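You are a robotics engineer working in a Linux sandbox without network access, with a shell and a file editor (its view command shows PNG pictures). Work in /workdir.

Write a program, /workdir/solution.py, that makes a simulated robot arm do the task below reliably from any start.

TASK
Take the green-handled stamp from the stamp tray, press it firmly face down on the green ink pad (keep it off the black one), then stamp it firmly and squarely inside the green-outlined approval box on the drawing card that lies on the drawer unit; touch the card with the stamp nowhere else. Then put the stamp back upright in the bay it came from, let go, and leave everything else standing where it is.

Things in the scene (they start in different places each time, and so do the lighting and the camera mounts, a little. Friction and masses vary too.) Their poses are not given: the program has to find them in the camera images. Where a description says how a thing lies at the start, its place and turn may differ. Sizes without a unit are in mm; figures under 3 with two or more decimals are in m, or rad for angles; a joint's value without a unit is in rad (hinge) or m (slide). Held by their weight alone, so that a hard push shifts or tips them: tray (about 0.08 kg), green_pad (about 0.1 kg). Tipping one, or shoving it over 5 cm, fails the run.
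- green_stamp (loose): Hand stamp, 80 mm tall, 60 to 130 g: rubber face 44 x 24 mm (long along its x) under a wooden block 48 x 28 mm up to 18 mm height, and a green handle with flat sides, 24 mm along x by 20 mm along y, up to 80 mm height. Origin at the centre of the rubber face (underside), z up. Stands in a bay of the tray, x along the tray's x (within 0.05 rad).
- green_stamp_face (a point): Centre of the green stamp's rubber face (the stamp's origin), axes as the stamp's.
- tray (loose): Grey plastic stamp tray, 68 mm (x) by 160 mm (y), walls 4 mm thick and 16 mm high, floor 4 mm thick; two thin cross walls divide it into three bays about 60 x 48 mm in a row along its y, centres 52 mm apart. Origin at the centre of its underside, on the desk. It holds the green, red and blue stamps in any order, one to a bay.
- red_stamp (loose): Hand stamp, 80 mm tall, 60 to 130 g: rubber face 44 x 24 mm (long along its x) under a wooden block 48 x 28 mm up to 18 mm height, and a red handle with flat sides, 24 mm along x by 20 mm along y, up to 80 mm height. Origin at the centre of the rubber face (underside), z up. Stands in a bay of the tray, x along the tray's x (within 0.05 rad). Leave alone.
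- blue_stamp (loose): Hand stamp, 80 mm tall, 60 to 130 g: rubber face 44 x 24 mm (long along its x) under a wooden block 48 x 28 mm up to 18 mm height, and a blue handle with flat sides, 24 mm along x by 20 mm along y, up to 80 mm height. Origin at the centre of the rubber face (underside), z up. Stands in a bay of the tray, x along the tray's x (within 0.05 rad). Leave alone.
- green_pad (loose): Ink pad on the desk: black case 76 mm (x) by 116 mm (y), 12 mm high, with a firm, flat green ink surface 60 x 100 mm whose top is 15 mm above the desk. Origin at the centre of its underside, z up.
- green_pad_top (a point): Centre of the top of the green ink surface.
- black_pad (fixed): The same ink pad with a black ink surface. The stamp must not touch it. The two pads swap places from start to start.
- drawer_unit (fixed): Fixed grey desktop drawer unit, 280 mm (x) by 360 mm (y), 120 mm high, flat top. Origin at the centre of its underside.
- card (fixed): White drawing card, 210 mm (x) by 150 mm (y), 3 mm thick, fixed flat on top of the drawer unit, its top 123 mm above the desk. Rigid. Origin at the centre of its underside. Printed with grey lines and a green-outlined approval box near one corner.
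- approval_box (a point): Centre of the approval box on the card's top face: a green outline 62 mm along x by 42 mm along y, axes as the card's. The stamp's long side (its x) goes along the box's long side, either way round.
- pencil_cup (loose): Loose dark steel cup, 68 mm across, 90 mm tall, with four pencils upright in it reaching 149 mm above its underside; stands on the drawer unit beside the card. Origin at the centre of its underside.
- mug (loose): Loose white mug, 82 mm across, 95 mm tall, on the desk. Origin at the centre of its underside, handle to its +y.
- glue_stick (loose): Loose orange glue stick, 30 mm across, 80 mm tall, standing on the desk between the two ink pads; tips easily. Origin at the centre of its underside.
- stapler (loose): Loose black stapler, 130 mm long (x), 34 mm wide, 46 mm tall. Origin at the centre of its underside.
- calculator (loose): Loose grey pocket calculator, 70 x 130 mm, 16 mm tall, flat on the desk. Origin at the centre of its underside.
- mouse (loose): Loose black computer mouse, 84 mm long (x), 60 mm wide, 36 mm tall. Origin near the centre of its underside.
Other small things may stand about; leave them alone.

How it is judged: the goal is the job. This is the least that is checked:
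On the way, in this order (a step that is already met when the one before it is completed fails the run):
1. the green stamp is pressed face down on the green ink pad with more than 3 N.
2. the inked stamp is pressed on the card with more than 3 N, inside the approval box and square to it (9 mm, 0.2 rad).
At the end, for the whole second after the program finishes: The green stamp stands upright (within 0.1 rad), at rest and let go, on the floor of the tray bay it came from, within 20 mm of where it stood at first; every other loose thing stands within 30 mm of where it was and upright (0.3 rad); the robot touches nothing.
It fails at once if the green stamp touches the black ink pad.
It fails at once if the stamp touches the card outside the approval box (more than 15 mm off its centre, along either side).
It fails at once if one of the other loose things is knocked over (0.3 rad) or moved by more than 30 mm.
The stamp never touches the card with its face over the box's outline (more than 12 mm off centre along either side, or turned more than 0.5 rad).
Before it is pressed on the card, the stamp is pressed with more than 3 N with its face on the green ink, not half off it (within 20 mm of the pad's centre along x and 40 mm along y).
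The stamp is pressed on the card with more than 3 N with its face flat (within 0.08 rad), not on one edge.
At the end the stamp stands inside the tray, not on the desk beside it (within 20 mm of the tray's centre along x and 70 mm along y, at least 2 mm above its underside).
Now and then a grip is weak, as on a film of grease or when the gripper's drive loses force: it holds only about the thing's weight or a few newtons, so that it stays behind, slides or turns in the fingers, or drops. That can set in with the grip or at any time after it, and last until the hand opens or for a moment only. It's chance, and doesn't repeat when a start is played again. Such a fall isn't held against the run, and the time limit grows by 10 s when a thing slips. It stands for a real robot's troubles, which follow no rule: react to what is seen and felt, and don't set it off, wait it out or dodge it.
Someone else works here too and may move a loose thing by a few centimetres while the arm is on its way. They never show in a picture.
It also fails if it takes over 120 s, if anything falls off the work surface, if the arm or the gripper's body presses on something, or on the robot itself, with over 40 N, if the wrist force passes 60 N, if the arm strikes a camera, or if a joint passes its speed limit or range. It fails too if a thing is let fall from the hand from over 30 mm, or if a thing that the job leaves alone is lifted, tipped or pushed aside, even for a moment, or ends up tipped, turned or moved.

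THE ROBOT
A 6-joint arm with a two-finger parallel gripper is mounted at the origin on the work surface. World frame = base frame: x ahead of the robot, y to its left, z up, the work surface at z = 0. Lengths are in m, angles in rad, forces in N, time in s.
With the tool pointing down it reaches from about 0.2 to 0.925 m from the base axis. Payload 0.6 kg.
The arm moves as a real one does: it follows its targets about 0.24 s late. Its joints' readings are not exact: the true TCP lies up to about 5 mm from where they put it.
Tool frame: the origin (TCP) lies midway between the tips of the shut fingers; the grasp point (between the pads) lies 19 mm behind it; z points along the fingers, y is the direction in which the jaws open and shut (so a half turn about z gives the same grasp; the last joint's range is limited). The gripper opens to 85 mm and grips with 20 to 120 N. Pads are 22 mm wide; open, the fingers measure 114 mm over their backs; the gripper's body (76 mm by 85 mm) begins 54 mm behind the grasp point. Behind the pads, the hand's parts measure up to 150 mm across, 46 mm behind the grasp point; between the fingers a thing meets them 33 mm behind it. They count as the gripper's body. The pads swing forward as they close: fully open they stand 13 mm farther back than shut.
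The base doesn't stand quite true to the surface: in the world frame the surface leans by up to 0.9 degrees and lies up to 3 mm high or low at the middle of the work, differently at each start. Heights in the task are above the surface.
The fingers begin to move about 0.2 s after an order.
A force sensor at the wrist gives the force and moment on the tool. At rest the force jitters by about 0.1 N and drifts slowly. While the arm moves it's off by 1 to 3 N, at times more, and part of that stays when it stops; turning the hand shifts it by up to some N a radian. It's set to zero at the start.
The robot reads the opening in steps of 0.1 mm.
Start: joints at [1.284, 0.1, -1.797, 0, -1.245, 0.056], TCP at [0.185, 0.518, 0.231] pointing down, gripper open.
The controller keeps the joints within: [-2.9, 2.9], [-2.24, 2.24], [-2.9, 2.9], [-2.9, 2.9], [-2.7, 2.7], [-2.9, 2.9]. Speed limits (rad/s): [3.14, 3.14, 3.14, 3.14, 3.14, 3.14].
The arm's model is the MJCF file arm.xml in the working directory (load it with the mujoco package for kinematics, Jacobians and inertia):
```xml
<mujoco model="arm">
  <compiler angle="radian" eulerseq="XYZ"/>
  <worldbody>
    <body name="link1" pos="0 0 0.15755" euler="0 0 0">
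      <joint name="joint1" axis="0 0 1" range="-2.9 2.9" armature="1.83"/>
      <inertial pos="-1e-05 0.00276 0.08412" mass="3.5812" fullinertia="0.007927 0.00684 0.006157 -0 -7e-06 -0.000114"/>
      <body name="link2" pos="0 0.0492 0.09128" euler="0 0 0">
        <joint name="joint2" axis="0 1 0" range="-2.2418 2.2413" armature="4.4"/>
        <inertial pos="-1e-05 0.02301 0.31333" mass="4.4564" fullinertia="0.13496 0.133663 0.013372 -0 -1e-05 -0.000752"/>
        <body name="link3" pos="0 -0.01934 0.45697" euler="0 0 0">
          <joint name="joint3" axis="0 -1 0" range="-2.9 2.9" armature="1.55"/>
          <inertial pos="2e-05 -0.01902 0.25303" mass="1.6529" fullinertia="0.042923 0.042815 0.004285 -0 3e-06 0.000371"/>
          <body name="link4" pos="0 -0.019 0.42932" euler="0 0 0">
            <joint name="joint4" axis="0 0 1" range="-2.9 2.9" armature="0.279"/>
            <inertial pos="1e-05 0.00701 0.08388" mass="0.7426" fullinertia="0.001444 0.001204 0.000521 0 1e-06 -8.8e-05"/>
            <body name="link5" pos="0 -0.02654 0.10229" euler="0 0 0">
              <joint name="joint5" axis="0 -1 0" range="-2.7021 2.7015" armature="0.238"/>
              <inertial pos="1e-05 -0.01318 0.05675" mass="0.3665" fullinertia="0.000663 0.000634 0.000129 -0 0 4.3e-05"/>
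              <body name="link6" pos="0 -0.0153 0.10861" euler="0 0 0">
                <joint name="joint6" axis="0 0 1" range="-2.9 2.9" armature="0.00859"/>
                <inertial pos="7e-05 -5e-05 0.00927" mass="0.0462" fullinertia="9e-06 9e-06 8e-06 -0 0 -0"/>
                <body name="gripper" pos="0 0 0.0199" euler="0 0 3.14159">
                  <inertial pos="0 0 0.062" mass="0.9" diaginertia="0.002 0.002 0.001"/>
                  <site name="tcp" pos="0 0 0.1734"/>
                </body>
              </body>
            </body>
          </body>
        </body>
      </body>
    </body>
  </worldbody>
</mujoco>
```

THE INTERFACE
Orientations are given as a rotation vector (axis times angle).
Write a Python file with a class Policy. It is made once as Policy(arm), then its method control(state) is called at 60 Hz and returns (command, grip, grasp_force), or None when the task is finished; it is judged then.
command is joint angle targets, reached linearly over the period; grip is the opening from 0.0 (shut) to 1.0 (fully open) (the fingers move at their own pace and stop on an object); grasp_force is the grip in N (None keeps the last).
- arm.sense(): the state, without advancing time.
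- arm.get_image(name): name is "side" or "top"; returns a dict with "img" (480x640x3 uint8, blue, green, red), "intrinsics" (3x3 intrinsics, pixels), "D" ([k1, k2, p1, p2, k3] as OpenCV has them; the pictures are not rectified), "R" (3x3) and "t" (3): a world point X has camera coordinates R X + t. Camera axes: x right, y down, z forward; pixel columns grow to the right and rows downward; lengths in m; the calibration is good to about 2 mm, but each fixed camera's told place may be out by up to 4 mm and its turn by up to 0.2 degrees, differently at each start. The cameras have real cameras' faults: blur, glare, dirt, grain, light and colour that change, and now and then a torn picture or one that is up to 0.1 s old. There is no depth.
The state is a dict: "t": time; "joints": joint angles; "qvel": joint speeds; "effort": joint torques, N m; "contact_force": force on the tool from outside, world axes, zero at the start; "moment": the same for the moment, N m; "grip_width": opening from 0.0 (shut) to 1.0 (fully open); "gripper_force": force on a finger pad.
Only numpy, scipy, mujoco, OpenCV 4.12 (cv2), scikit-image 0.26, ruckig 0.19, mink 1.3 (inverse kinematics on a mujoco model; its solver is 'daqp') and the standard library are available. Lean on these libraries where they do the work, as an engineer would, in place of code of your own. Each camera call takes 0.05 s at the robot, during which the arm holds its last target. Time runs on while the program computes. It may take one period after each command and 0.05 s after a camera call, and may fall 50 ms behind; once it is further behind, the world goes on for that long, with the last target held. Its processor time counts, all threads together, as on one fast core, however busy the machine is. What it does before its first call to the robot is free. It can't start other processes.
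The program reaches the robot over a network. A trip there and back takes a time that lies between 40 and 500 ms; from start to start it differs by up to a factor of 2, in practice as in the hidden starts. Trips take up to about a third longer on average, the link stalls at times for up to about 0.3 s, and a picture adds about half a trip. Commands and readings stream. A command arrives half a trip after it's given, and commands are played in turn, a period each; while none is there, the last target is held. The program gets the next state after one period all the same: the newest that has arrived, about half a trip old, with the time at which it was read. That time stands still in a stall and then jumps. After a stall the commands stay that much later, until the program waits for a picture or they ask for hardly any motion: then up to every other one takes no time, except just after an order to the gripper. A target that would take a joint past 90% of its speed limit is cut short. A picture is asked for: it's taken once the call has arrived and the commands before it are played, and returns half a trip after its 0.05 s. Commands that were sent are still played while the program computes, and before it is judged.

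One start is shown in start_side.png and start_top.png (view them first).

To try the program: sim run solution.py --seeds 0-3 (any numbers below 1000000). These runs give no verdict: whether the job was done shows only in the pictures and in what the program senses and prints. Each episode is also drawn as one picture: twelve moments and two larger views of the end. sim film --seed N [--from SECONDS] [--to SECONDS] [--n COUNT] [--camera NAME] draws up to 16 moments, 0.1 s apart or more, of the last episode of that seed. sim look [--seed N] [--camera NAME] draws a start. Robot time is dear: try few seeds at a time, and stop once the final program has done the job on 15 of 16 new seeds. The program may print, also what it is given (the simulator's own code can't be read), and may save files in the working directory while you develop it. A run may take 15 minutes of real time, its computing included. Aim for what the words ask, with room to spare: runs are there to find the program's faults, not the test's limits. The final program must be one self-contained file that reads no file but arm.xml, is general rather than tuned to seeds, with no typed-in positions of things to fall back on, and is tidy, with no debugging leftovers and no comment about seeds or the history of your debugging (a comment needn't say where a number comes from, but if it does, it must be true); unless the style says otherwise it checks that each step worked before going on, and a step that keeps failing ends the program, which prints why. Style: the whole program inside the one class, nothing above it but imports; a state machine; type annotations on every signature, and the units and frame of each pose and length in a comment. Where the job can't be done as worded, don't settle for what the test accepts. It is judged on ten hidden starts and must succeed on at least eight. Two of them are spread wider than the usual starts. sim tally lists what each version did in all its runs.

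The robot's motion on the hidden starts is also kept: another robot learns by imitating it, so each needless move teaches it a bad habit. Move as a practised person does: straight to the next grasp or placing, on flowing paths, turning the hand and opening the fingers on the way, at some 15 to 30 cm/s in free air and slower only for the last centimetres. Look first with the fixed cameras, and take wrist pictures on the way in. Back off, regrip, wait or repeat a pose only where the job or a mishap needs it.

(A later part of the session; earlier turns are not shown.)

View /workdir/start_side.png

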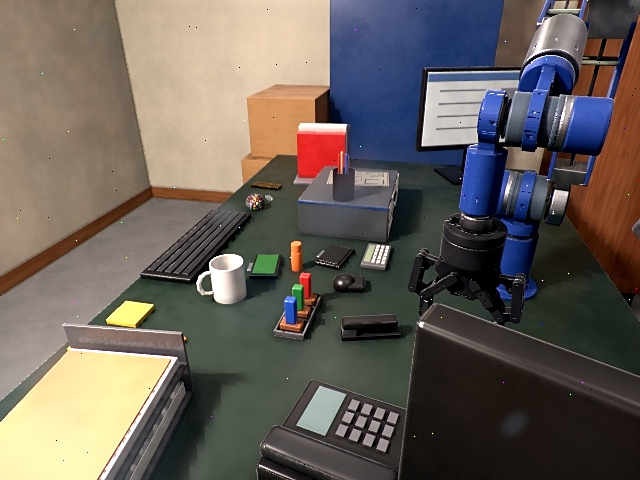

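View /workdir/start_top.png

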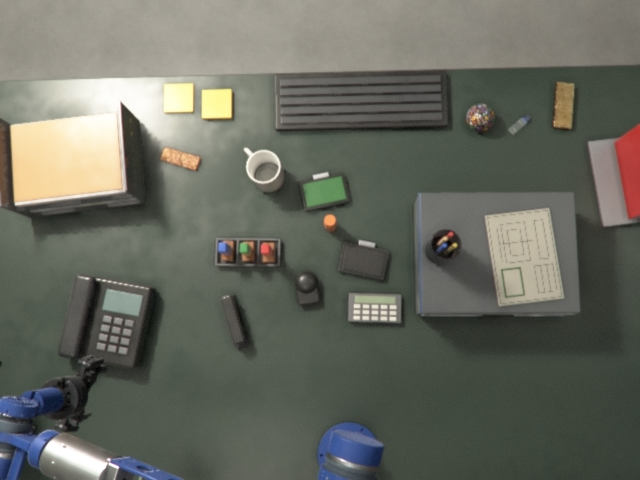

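```bash
cd /workdir; cat > p_head.py <<'E'
from collections.abc import Callable, Generator, Sequence
from itertools import product
from typing import Any, NamedTuple

import cv2
import mink
import mujoco
import numpy as np
import ruckig
from scipy.spatial.transform import Rotation
from skimage.feature import peak_local_max


class Policy:
    """Inks the green stamp, stamps the approval box and puts the stamp back.

    Units are m, rad, N and s. Points are in the world (base) frame unless a
    comment says otherwise; heights of things are above the desk. A hand pose is
    (x, y, z, heading, tilt): the TCP as the joint readings put it, the
    direction of the jaws about world z, and the turn about the jaws' axis away
    from pointing down.
    """

    class View(NamedTuple):
        """An undistorted picture and its told calibration."""
        name: str
        image: np.ndarray   # float32, blue, green, red
        chroma: np.ndarray  # float32, two opponent-colour channels
        K: np.ndarray       # intrinsics, px
        R: np.ndarray       # world to camera
        t: np.ndarray       # m, camera frame

    class Block(NamedTuple):
        """One cuboid of a thing's model."""
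        centre: np.ndarray          # m, world
        axes: np.ndarray            # own frame to world
        half: np.ndarray            # half sizes, m, own frame
        colour: tuple[int, ...]     # blue, green, red

    class Match(NamedTuple):
        """Where a model fits a picture best."""
        shift: np.ndarray   # px, from where the model was drawn
        score: float        # correlation of the colours, at most 1
        fit: float          # share of the picture's variance that the faces explain

    class Failure(Exception):
        """A step that cannot be done; ends the program."""

    # Models: (centre, size, colour) of each cuboid, m, in the thing's own frame.
    WOOD = ((0, 0, 0.0105), (0.048, 0.028, 0.015), (55, 100, 160))
    HANDLE = ((0, 0, 0.049), (0.024, 0.020, 0.062))
    MODELS = {
        "green": (WOOD, (*HANDLE, (65, 155, 60))),
        "red": (WOOD, (*HANDLE, (55, 50, 190))),
        "blue": (WOOD, (*HANDLE, (190, 95, 55))),
        "pad": (((0, 0, -0.009), (0.076, 0.116, 0.012), (40, 40, 40)),
                ((0, 0, -0.0015), (0.060, 0.100, 0.003), (65, 155, 60))),
        "box": (((0, 0, -0.0002), (0.062, 0.042, 0.0002), (90, 150, 90)),
                ((0, 0, -0.0001), (0.056, 0.036, 0.0002), (200, 200, 200))),
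    }
    # Height of each model's origin above the desk, m.
    LEVELS = {"green": 0.004, "red": 0.004, "blue": 0.004, "pad": 0.015, "box": 0.123}
    BAY_PITCH = 0.052       # m
    OPPONENTS = np.array([[0, -0.707, 0.707], [-0.816, 0.408, 0.408]], np.float32)
E
cat > p_vis.py <<'E'

    # ------------------------------------------------------------------ pictures

    def _view(self, name: str, shot: dict[str, Any]) -> View:
        """Clears a picture of stuck pixels and lens distortion."""
        raw, K = shot["img"], np.asarray(shot["intrinsics"], float)
        median = cv2.medianBlur(raw, 3)
        clean = np.where(cv2.absdiff(raw, median) > 90, median, raw)
        image = cv2.undistort(clean, K, np.asarray(shot["D"], float)).astype(np.float32)
        return self.View(name, image, cv2.transform(image, self.OPPONENTS), K,
                         np.asarray(shot["R"], float), np.asarray(shot["t"], float))

    @staticmethod
    def _project(view: View, points: np.ndarray) -> np.ndarray:
        """Pixels of world points (m) by the told calibration."""
        rays = (points @ view.R.T + view.t) @ view.K.T
        return rays[..., :2] / rays[..., 2:]

    @staticmethod
    def _unproject(view: View, pixel: np.ndarray, z: float) -> np.ndarray:
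        """The world point (m) at world height z (m) that a pixel shows."""
        eye = -view.R.T @ view.t
        ray = view.R.T @ np.linalg.solve(view.K, [*pixel, 1.0])
        return eye + ray * (z - eye[2]) / ray[2]

    @staticmethod
    def _turn(yaw: float, tilt: float = 0.0) -> np.ndarray:
        """Axes turned by yaw about world z, then by tilt about their own x (rad)."""
        return Rotation.from_euler("ZX", [yaw, tilt]).as_matrix()

    def _blocks(self, model: Sequence[tuple], origin: np.ndarray, axes: np.ndarray) -> list[Block]:
        """A model's cuboids with its origin at a world point (m)."""
        return [self.Block(origin + axes @ centre, axes, np.array(size) / 2, colour)
                for centre, size, colour in model]

    def _draw(self, view: View, blocks: list[Block], corner: np.ndarray,
              size: np.ndarray) -> np.ndarray:
        """Ray-casts blocks into a window (px): 3 * block + face axis, or -1, at 3 x 3 rays a pixel."""
        u, v = (c + (np.arange(3 * n) - 1) / 3 for c, n in zip(corner, size))
        labels = np.full((len(v), len(u)), -1)
        depth = np.full(labels.shape, np.inf, np.float32)
        eye = -view.R.T @ view.t
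        for index, block in enumerate(blocks):
            outline = self._outline(view, [block])
            cols = slice(*np.searchsorted(u, [outline[:, 0].min(), outline[:, 0].max()]))
            rows = slice(*np.searchsorted(v, [outline[:, 1].min(), outline[:, 1].max()]))
            to_ray = (block.axes.T @ view.R.T @ np.linalg.inv(view.K))[:, :, None, None]
            rays = to_ray[:, 0] * u[cols] + (to_ray[:, 1] * v[rows, None] + to_ray[:, 2])
            slope = 1 / (rays.astype(np.float32) + np.float32(1e-9))
            middle = (block.axes.T @ (block.centre - eye)).astype(np.float32)[:, None, None] * slope
            spread = block.half.astype(np.float32)[:, None, None] * np.abs(slope)
            entries = middle - spread
            near = entries.max(0)
            hit = (near < (middle + spread).min(0)) & (near < depth[rows, cols])
            depth[rows, cols][hit] = near[hit]
            labels[rows, cols][hit] = 3 * index + entries[:, hit].argmax(0)
        return labels

    def _outline(self, view: View, blocks: list[Block]) -> np.ndarray:
        """Pixels of the blocks' corners."""
        signs = np.array(list(product((-1, 1), repeat=3)))
        return self._project(view, np.vstack([b.centre + (signs * b.half) @ b.axes.T for b in blocks]))

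    def _match(self, view: View, blocks: list[Block], others: list[Block],
               guess: np.ndarray, reach: int) -> Match:
        """Finds blocks within reach (px) of a guessed shift (px); others may hide them.

        The model's colours find it; then each face may take any colour, which
        places its edges to a fraction of a pixel whatever the light.
        """
        outline = self._outline(view, blocks) + guess
        corner = np.floor(outline.min(0)).astype(int) - 4
        size = np.ceil(outline.max(0)).astype(int) + 5 - corner
        labels = self._draw(view, blocks + others, corner - guess, size)

        def cover(mask: np.ndarray) -> np.ndarray:
            small = cv2.resize(mask.astype(np.float32), size, interpolation=cv2.INTER_AREA)
            return cv2.GaussianBlur(small, (5, 5), 0.7)

        def crop(picture: np.ndarray, start: np.ndarray, margin: int) -> np.ndarray:
            move = np.float32([[1, 0, margin - start[0]], [0, 1, margin - start[1]]])
            return cv2.warpAffine(picture, move, size + 2 * margin, flags=cv2.INTER_NEAREST,
                                  borderMode=cv2.BORDER_REPLICATE)

        ids = np.flatnonzero(np.bincount(labels.ravel() + 1)[1:] > 18)
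        own = ids < 3 * len(blocks)
        if not own.any():
            return self.Match(guess, 0.0, 0.0)
        faces = np.stack([cover(labels == i) for i in ids], -1)
        window = cv2.dilate(np.uint8(faces[..., own].sum(-1) > 0.5), np.ones((7, 7), np.uint8))
        inside = window > 0

        colours = np.float32([(blocks + others)[i // 3].colour for i in ids]) @ self.OPPONENTS.T
        scores = cv2.matchTemplate(crop(view.chroma, corner, reach), faces @ colours,
                                   cv2.TM_CCOEFF_NORMED, mask=window)
        _, score, _, best = cv2.minMaxLoc(np.nan_to_num(scores, nan=0, posinf=0, neginf=0))
        coarse = np.array(best) - reach

        basis = faces[inside] - faces[inside].mean(0)
        vectors, weights, _ = np.linalg.svd(basis, full_matrices=False)
        vectors = vectors[:, weights > 0.05 * weights[0]]
        patch = crop(view.image, corner + coarse, 3)
        patch = patch - 0.6 * patch.mean(-1, keepdims=True)     # colour counts more than shading
        shifted = np.lib.stride_tricks.sliding_window_view(patch, inside.shape, (0, 1))[..., inside]
        shifted = shifted - shifted.mean(-1, keepdims=True)
        fits = ((shifted @ vectors) ** 2).sum((2, 3)) / ((shifted ** 2).sum((2, 3)) + 1e-6)
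        row, col = np.add(np.unravel_index(fits[1:-1, 1:-1].argmax(), (5, 5)), 1)
        du, gain_u = self._vertex(fits[row, col - 1:col + 2])
        dv, gain_v = self._vertex(fits[row - 1:row + 2, col])
        return self.Match(guess + coarse + [col - 3 + du, row - 3 + dv], score,
                          float(fits[row, col] + gain_u + gain_v))

    @staticmethod
    def _vertex(values: Sequence[float]) -> tuple[float, float]:
        """Offset (steps) and rise of the parabola's peak through three values."""
        slope, bend = (values[2] - values[0]) / 2, values[0] - 2 * values[1] + values[2]
        offset = float(np.clip(-slope / bend, -1, 1)) if bend < 0 else 0.0
        return offset, slope * offset + bend * offset ** 2 / 2

    def _match_turned(self, view: View, model: Callable[[float], list[Block]], others: list[Block],
                      guess: np.ndarray, reach: int, yaws: np.ndarray) -> tuple[Match, float]:
        """Like _match, over evenly spaced yaws (rad); also returns the best yaw."""
        tries = [self._match(view, model(yaw), others, guess, reach) for yaw in yaws]
        merits = [m.score + m.fit for m in tries]
        best = int(np.argmax(merits))
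        yaw = yaws[best]
        if 0 < best < len(yaws) - 1:
            yaw += (yaws[1] - yaws[0]) * self._vertex(merits[best - 1:best + 2])[0]
        return self._match(view, model(yaw), others, tries[best].shift, 1), float(yaw)

    # -------------------------------------------------------------- first search

    def _plan_view(self, view: View, picture: np.ndarray, z: float, step: float,
                   yaw: float = 0.0) -> tuple[np.ndarray, np.ndarray]:
        """Resamples the arm's front half at world height z (m), step m a cell.

        The columns run along yaw (rad). Also returns the matrix that takes
        (column, row, 1) to a world point (m).
        """
        cells = int(self.SEARCH_SPAN / step)
        axes = self._turn(yaw)[:, :2] * step
        to_world = np.column_stack([axes, [self.SEARCH_MIDDLE, 0, z] - axes.sum(1) * cells / 2])
        to_pixel = view.K @ (view.R @ to_world + np.outer(view.t, [0, 0, 1]))
        return cv2.warpPerspective(picture, to_pixel, (cells, cells), borderMode=cv2.BORDER_REPLICATE,
                                   flags=cv2.INTER_LINEAR | cv2.WARP_INVERSE_MAP), to_world

    def _spots(self, view: View, colour: int, z: float, width: float,
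               count: int) -> list[tuple[np.ndarray, float]]:
        """World points (m) and strengths of spots of a width (m) in which one colour channel leads."""
        channels = list(cv2.split(view.image))
        lead = channels.pop(colour) - cv2.max(*channels)
        step = width / 7
        plan, to_world = self._plan_view(view, cv2.blur(lead, (3, 3)), z, step)
        contrast = cv2.blur(plan, (5, 5))
        contrast -= cv2.blur(plan, (21, 21)).clip(0)
        peaks = peak_local_max(contrast, min_distance=4, threshold_abs=2.0, num_peaks=count)
        return [(to_world @ [col, row, 1], float(contrast[row, col])) for row, col in peaks]

    def _search_stamps(self, view: View) -> dict[str, np.ndarray]:
        """Poses (x, y in m, yaw in rad) of three handles that stand in a row, a bay apart."""
        names, best, found = ("blue", "green", "red"), 0.0, {}
        for trio in product(*(self._spots(view, c, 0.075, 0.022, 14) for c in range(3))):
            strength = min(spot[1] for spot in trio)
            if strength <= best:
                continue
            points = [spot[0][:2] for spot in trio]
            first, middle, last = sorted(points, key=lambda p: p[1])
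            row = last - first
            if (abs(np.hypot(*row) - 2 * self.BAY_PITCH) < 0.018
                    and np.hypot(*(middle - (first + last) / 2)) < 0.014):
                best = strength
                found = {n: np.array([*p, np.arctan2(-row[0], row[1])]) for n, p in zip(names, points)}
        return found

    def _search_pad(self, view: View) -> dict[str, np.ndarray]:
        """Pose (x, y in m, yaw in rad) of the green patch that looks most like the ink pad."""
        tries = [(self._match(view, self._blocks(self.MODELS["pad"], point, self._turn(yaw)), [],
                              np.zeros(2), 8), point, yaw)
                 for point, _ in self._spots(view, 1, self.LEVELS["pad"], 0.07, 2)
                 for yaw in np.arange(-3, 3) * np.pi / 6]
        if not tries:
            return {}
        match, point, yaw = max(tries, key=lambda t: t[0].score + t[0].fit)
        point = self._unproject(view, self._project(view, point) + match.shift, point[2])
        return {"pad": np.array([*point[:2], yaw])}

    def _search_box(self, view: View) -> dict[str, np.ndarray]:
        """Pose (x, y in m, yaw in rad) of the best dark green outline round a blank field."""
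        step = 0.004
        x, y = np.meshgrid(np.arange(-9, 10) * step, np.arange(-7, 8) * step)
        outline = np.maximum(np.abs(x) - 0.0295, np.abs(y) - 0.0195)
        template = np.float32(-np.exp(-(outline / 0.004) ** 2))
        paper = cv2.GaussianBlur(cv2.transform(view.image, np.float32([[1, -1.3, 1]])), (0, 0), 0.9)
        best, found = 0.0, {}
        for yaw in np.arange(-10, 10) * np.pi / 20:
            plan, to_world = self._plan_view(view, paper, self.LEVELS["box"], step, yaw)
            _, score, _, (col, row) = cv2.minMaxLoc(cv2.matchTemplate(plan, template, cv2.TM_CCOEFF_NORMED))
            if score > best:
                best, found = score, {"box": np.array([*(to_world @ [col + 9, row + 7, 1])[:2], yaw])}
        return found

    def _search_cup(self, view: View, box: np.ndarray) -> np.ndarray:
        """World x, y (m) of the dark disc with coloured pencils in it, near the box (x, y in m)."""
        step = 0.004
        plan, to_world = self._plan_view(view, cv2.blur(view.image, (2, 2)), self.CUP_RIM, step)
        grey = np.log(plan.min(-1) + 10)
        disc = cv2.getStructuringElement(cv2.MORPH_ELLIPSE, (15, 15)).astype(np.float32)
        disc /= disc.sum()
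        dark = cv2.morphologyEx(cv2.medianBlur(grey, 5), cv2.MORPH_BLACKHAT, np.ones((27, 27), np.uint8))
        chroma = cv2.transform(plan, self.OPPONENTS)
        variety = (cv2.filter2D(chroma ** 2, -1, disc) - cv2.filter2D(chroma, -1, disc) ** 2).clip(0)
        merit = cv2.filter2D(dark, -1, disc) ** 2 * np.sqrt(variety.min(-1))
        rows, cols = np.indices(merit.shape)
        points = np.stack([cols, rows, np.ones_like(rows)], -1) @ to_world[:2].T
        merit[np.linalg.norm(points - box, axis=-1) > self.CUP_RANGE] = 0
        return points[np.unravel_index(merit.argmax(), merit.shape)]
E
cat > t1.py <<'E'
import pickle,glob,time,sys
cv2=__import__('cv2'); cv2.setNumThreads(1)
exec(open('p_head.py').read()+"    SEARCH_SPAN=1.3\n    SEARCH_MIDDLE=0.5\n    CUP_RIM=0.21\n    CUP_RANGE=0.32\n"+open('p_vis.py').read())
c=pickle.load(open(sorted(glob.glob('data/cap*'))[0],'rb'))['top'][0]
P=Policy(); out=[]
for f in sorted(glob.glob('looks/top*')):
    c['img']=cv2.imread(f); T=[time.time()]; v=P._view('top',c); T.append(time.time())
    r={}
    for fn in (P._search_stamps,P._search_pad,P._search_box): r.update(fn(v)); T.append(time.time())
    cup=P._search_cup(v,r['box'][:2]); T.append(time.time())
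    im=cv2.resize(v.image.astype(np.uint8),None,fx=2,fy=2); s=''
    for n,p in r.items():
        o=np.array([*p[:2],P.LEVELS[n]])
        m,yaw=P._match_turned(v,lambda y:P._blocks(P.MODELS[n],o,P._turn(y)),[],np.zeros(2),4,p[2]+np.array([-2,-1,0,1,2])*.12 if n in('pad','box') else p[2:])
        s+=f' {n} {m.score:.2f} {m.fit:.2f} {np.round(m.shift,1)}'
        for b in P._blocks(P.MODELS[n],o,P._turn(yaw))[-1:]:
            cv2.polylines(im,[cv2.convexHull(np.int32(((P._outline(v,[b])+m.shift)*2+.5)*16))],True,(255,0,255),1,cv2.LINE_AA,4)
    T.append(time.time())
    cv2.circle(im,np.int32(P._project(v,np.array([*cup,.21]))*2),32,(0,255,255),1)
    print(f[-7:-4],s,np.round(np.diff(T)*1000), 'cupd %.3f'%np.linalg.norm(cup-r['box'][:2]))
    out.append(cv2.resize(im[220:680,240:1200],None,fx=.5,fy=.5,interpolation=cv2.INTER_AREA))
cv2.imwrite('a.png',np.vstack([np.hstack(out[i:i+4]) for i in range(0,36,4)]))
E
OMP_NUM_THREADS=1 python t1.py
```

View /workdir/a.png

```text
100  blue 0.89 0.86 [1.1 0.6] green 0.80 0.61 [-0.7 -0.8] red 0.87 0.82 [ 0.3 -0.1] pad 0.96 0.78 [ 0.3 -0.3] box 0.52 0.78 [-0.7  0.1] [  6.  22. 105.  38.  39.  81.] cupd 0.166
101  blue 0.93 0.89 [0.7 0.2] green 0.91 0.85 [ 1.1 -0.2] red 0.92 0.89 [0.5 0.4] pad 0.91 0.77 [ 0.  -0.1] box 0.65 0.63 [-0.1 -0.2] [ 5. 18. 88. 32. 35. 79.] cupd 0.305
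102  blue 0.89 0.82 [0.7 0.8] green 0.86 0.70 [-0.4 -0.3] red 0.94 0.89 [-0.5  0.2] pad 0.85 0.47 [ 0. -0.] box 0.78 0.84 [0.5 0.3] [ 4. 15. 83. 33. 35. 78.] cupd 0.258
103  blue 0.87 0.86 [ 0.  -0.4] green 0.89 0.77 [ 0.3 -0.6] red 0.92 0.78 [0.3 0.3] pad 0.98 0.74 [-0.1 -0.9] box 0.68 0.71 [ 0.4 -0.3] [ 4. 15. 89. 33. 36. 77.] cupd 0.320
104  blue 0.91 0.83 [0.3 0.7] green 0.89 0.71 [ 0.1 -0.1] red 0.94 0.90 [-0.3  0.3] pad 0.98 0.77 [-0.  0.] box 0.66 0.76 [-0.5  0.1] [ 4. 16. 88. 32. 35. 82.] cupd 0.175
105  blue 0.85 0.79 [-0.3  0.5] green 0.87 0.69 [-0.1 -0.6] red 0.91 0.78 [-0.4 -0.4] pad 0.94 0.68 [ 0.1 -0.2] box 0.71 0.73 [-0.4 -0.2] [ 5. 17. 87. 33. 36. 78.] cupd 0.163
106  blue 0.89 0.81 [0.3 0. ] green 0.87 0.75 [0.3 0.4] red 0.90 0.84 [ 0.7 -0.1] pad 0.98 0.79 [-0.1 -0.3] box 0.57 0.81 [-0.8  0.1] [ 4. 16. 79. 30. 35. 70.] cupd 0.151
107  blue 0.91 0.82 [0.6 0.9] green 0.90 0.77 [0.6 0.8] red 0.91 0.83 [0.5 0.1] pad 0.97 0.66 [-0.2 -0.2] box 0.66 0.86 [-0.  -0.9] [ 4. 15. 80. 31. 34. 73.] cupd 0.151
108  blue 0.87 0.85 [0.4 0.7] green 0.84 0.71 [-0.1  0.6] red 0.83 0.91 [1.1 0.8] pad 0.77 0.72 [ 0.1 -0. ] box 0.53 0.74 [0.3 0.7] [ 4. 16. 90. 34. 35. 80.] cupd 0.319
109  blue 0.92 0.83 [ 0.1 -0.8] green 0.90 0.70 [ 0.1 -0.5] red 0.92 0.86 [-0.3  0.8] pad 0.98 0.79 [-0.   0.1] box 0.47 0.67 [-0.3  0.4] [ 4. 17. 87. 32. 35. 79.] cupd 0.184
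110  blue 0.90 0.83 [ 0.7 -0. ] green 0.86 0.71 [1.6 0. ] red 0.94 0.91 [ 0.8 -0.1] pad 0.95 0.69 [ 0.1 -0.3] box 0.13 0.66 [1.1 0.6] [ 4. 16. 90. 34. 36. 83.] cupd 0.195
111  blue 0.92 0.86 [-0.3 -0.1] green 0.90 0.84 [0.9 0.6] red 0.94 0.91 [-0.3  0.1] pad 0.92 0.79 [ 0.1 -0.5] box 0.55 0.86 [0.8 0.2] [ 4. 16. 90. 32. 35. 77.] cupd 0.174
112  blue 0.87 0.82 [-0.4 -0.4] green 0.85 0.77 [0.2 0.6] red 0.88 0.87 [0.7 0.4] pad 0.98 0.76 [ 0. -0.] box 0.55 0.75 [0.5 0.3] [ 4. 16. 89. 32. 35. 73.] cupd 0.310
113  blue 0.88 0.88 [1.3 1.1] green 0.87 0.79 [0.4 1.1] red 0.93 0.90 [ 0.7 -0.5] pad 0.97 0.76 [ 0.1 -0.3] box 0.64 0.81 [ 0.5 -0.6] [ 4. 15. 87. 31. 35. 75.] cupd 0.269
114  blue 0.88 0.87 [0.6 0.5] green 0.84 0.69 [1.  0.7] red 0.89 0.83 [0.3 0.2] pad 0.97 0.72 [ 0.3 -0.2] box 0.52 0.70 [1.1 0.7] [ 4. 15. 87. 33. 35. 75.] cupd 0.209
115  blue 0.87 0.86 [-0.3  0.4] green 0.84 0.78 [1. 1.] red 0.87 0.86 [ 0.3 -0.2] pad 0.84 0.37 [ 0. -1.] box 0.36 0.67 [-0.4 -0.1] [ 4. 17. 86. 36. 36. 75.] cupd 0.178
116  blue 0.87 0.83 [ 0.2 -0.7] green 0.86 0.80 [-0.  -1.2] red 0.93 0.87 [ 0.1 -0.5] pad 0.98 0.82 [ 0.  -0.1] box 0.67 0.68 [ 0.6 -0.9] [ 4. 15. 83. 31. 35. 79.] cupd 0.143
117  blue 0.89 0.85 [0.1 0.5] green 0.88 0.85 [-0.7  1. ] red 0.90 0.86 [0.2 1. ] pad 0.97 0.68 [ 0.3 -0.4] box 0.48 0.76 [0.4 0.2] [ 4. 17. 90. 31. 34. 78.] cupd 0.165
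118  blue 0.88 0.77 [ 0.7 -0.2] green 0.90 0.79 [1.  0.1] red 0.92 0.75 [-0.9 -0.1] pad 0.97 0.81 [ 0.3 -0.5] box 0.59 0.74 [0.2 0.4] [ 4. 16. 86. 33. 36. 77.] cupd 0.298
119  blue 0.92 0.90 [0.4 0.7] green 0.90 0.83 [-1.  -0.9] red 0.96 0.93 [-0.   0.5] pad 0.98 0.81 [-0.1  0. ] box 0.44 0.63 [-0.3  0.7] [ 4. 15. 86. 32. 35. 79.] cupd 0.174
120  blue 0.91 0.89 [0.6 0.4] green 0.89 0.84 [-0.2  0.6] red 0.92 0.88 [-0.7 -0.2] pad 0.96 0.73 [-0.1 -0.5] box 0.60 0.82 [-0.4  0.5] [ 4. 17. 86. 30. 34. 76.] cupd 0.162
121  blue 0.86 0.83 [0.  0.7] green 0.86 0.76 [ 0.1 -0.5] red 0.84 0.87 [ 0.3 -0.2] pad 0.97 0.71 [0.2 0.1] box 0.54 0.80 [ 0.5 -0.4] [ 4. 16. 87. 35. 38. 81.] cupd 0.158
122  blue 0.83 0.80 [-0.3  0.6] green 0.83 0.68 [ 0.5 -0.1] red 0.80 0.82 [ 0.5 -0. ] pad 0.97 0.68 [ 0.1 -0.1] box 0.57 0.85 [0.4 0.7] [ 4. 16. 89. 36. 35. 83.] cupd 0.170
123  blue 0.84 0.78 [-0.1  0.1] green 0.85 0.69 [0.4 0.9] red 0.87 0.85 [0.2 0.9] pad 0.97 0.65 [-0.2 -0.1] box 0.54 0.86 [0.9 0.7] [ 4. 18. 96. 32. 35. 80.] cupd 0.305
124  blue 0.90 0.78 [-0.7 -0.1] green 0.91 0.85 [-0.1 -0.3] red 0.93 0.87 [-0.1  0.1] pad 0.98 0.71 [ 0.1 -0.5] box 0.48 0.67 [0.1 0.3] [ 4. 16. 88. 34. 36. 84.] cupd 0.147
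125  blue 0.85 0.81 [1.2 0.1] green 0.84 0.71 [1.6 0.2] red 0.78 0.75 [0.  0.6] pad 0.97 0.72 [-0.  -0.2] box 0.45 0.79 [-0.2 -0.3] [ 4. 16. 85. 34. 35. 81.] cupd 0.258
126  blue 0.87 0.72 [ 0.7 -0.5] green 0.86 0.76 [ 0.6 -0.7] red 0.93 0.77 [-1.7 -1.7] pad 0.95 0.67 [ 0.1 -0.1] box 0.66 0.82 [-0.7  0.2] [ 4. 17. 86. 31. 36. 76.] cupd 0.288
127  blue 0.87 0.83 [ 0.3 -0.4] green 0.87 0.79 [ 0.8 -0.4] red 0.88 0.91 [-0.1 -0.4] pad 0.88 0.46 [-0.4 -0.8] box 0.37 0.82 [0.8 0.4] [ 4. 17. 91. 35. 35. 77.] cupd 0.199
128  blue 0.93 0.87 [-0.2 -0.7] green 0.92 0.85 [-0.2  0.7] red 0.95 0.88 [-0.1  0. ] pad 0.98 0.81 [ 0.3 -0.4] box 0.74 0.77 [-0.3  0.8] [ 4. 16. 89. 32. 35. 78.] cupd 0.164
129  blue 0.93 0.88 [ 0.2 -0.8] green 0.93 0.88 [ 0.2 -1. ] red 0.94 0.92 [0.7 1.2] pad 0.98 0.80 [-0.1 -0. ] box 0.60 0.65 [ 0.5 -0.6] [ 4. 17. 86. 31. 35. 76.] cupd 0.318
130  blue 0.91 0.81 [0.9 0.1] green 0.86 0.76 [1.1 0.7] red 0.92 0.82 [0.1 0.9] pad 0.97 0.72 [ 0.2 -1.3] box 0.69 0.88 [0.7 0.1] [ 4. 15. 84. 33. 34. 74.] cupd 0.152
131  blue 0.93 0.87 [0.5 0.6] green 0.88 0.80 [ 0.4 -0.1] red 0.93 0.86 [-0.4 -0.5] pad 0.98 0.81 [-0.1 -0.3] box 0.67 0.75 [-0.4 -0.4] [ 4. 16. 86. 31. 36. 77.] cupd 0.280
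132  blue 0.89 0.79 [0.3 0.4] green 0.86 0.70 [ 0.4 -0.5] red 0.92 0.80 [-0.1  0.2] pad 0.97 0.75 [ 0.  -0.2] box 0.51 0.61 [0.6 0.8] [ 4. 15. 85. 31. 35. 74.] cupd 0.179
133  blue 0.90 0.85 [0.4 0.8] green 0.84 0.74 [ 0.3 -0.4] red 0.89 0.84 [0. 1.] pad 0.98 0.73 [ 0.2 -0.3] box 0.63 0.81 [0.2 0.2] [ 4. 15. 85. 31. 34. 74.] cupd 0.310
134  blue 0.89 0.81 [-0.2 -0.9] green 0.86 0.75 [0.4 0. ] red 0.91 0.87 [0.4 0.6] pad 0.92 0.71 [-0.  -0.2] box 0.41 0.75 [-0.2 -0.5] [ 4. 17. 84. 30. 34. 76.] cupd 0.208
135  blue 0.90 0.80 [ 0.6 -0.2] green 0.89 0.80 [ 0.3 -0.8] red 0.94 0.86 [0.1 0.7] pad 0.98 0.80 [-0.1 -0.1] box 0.78 0.83 [ 0.6 -0.8] [ 4. 16. 85. 31. 35. 75.] cupd 0.173
```

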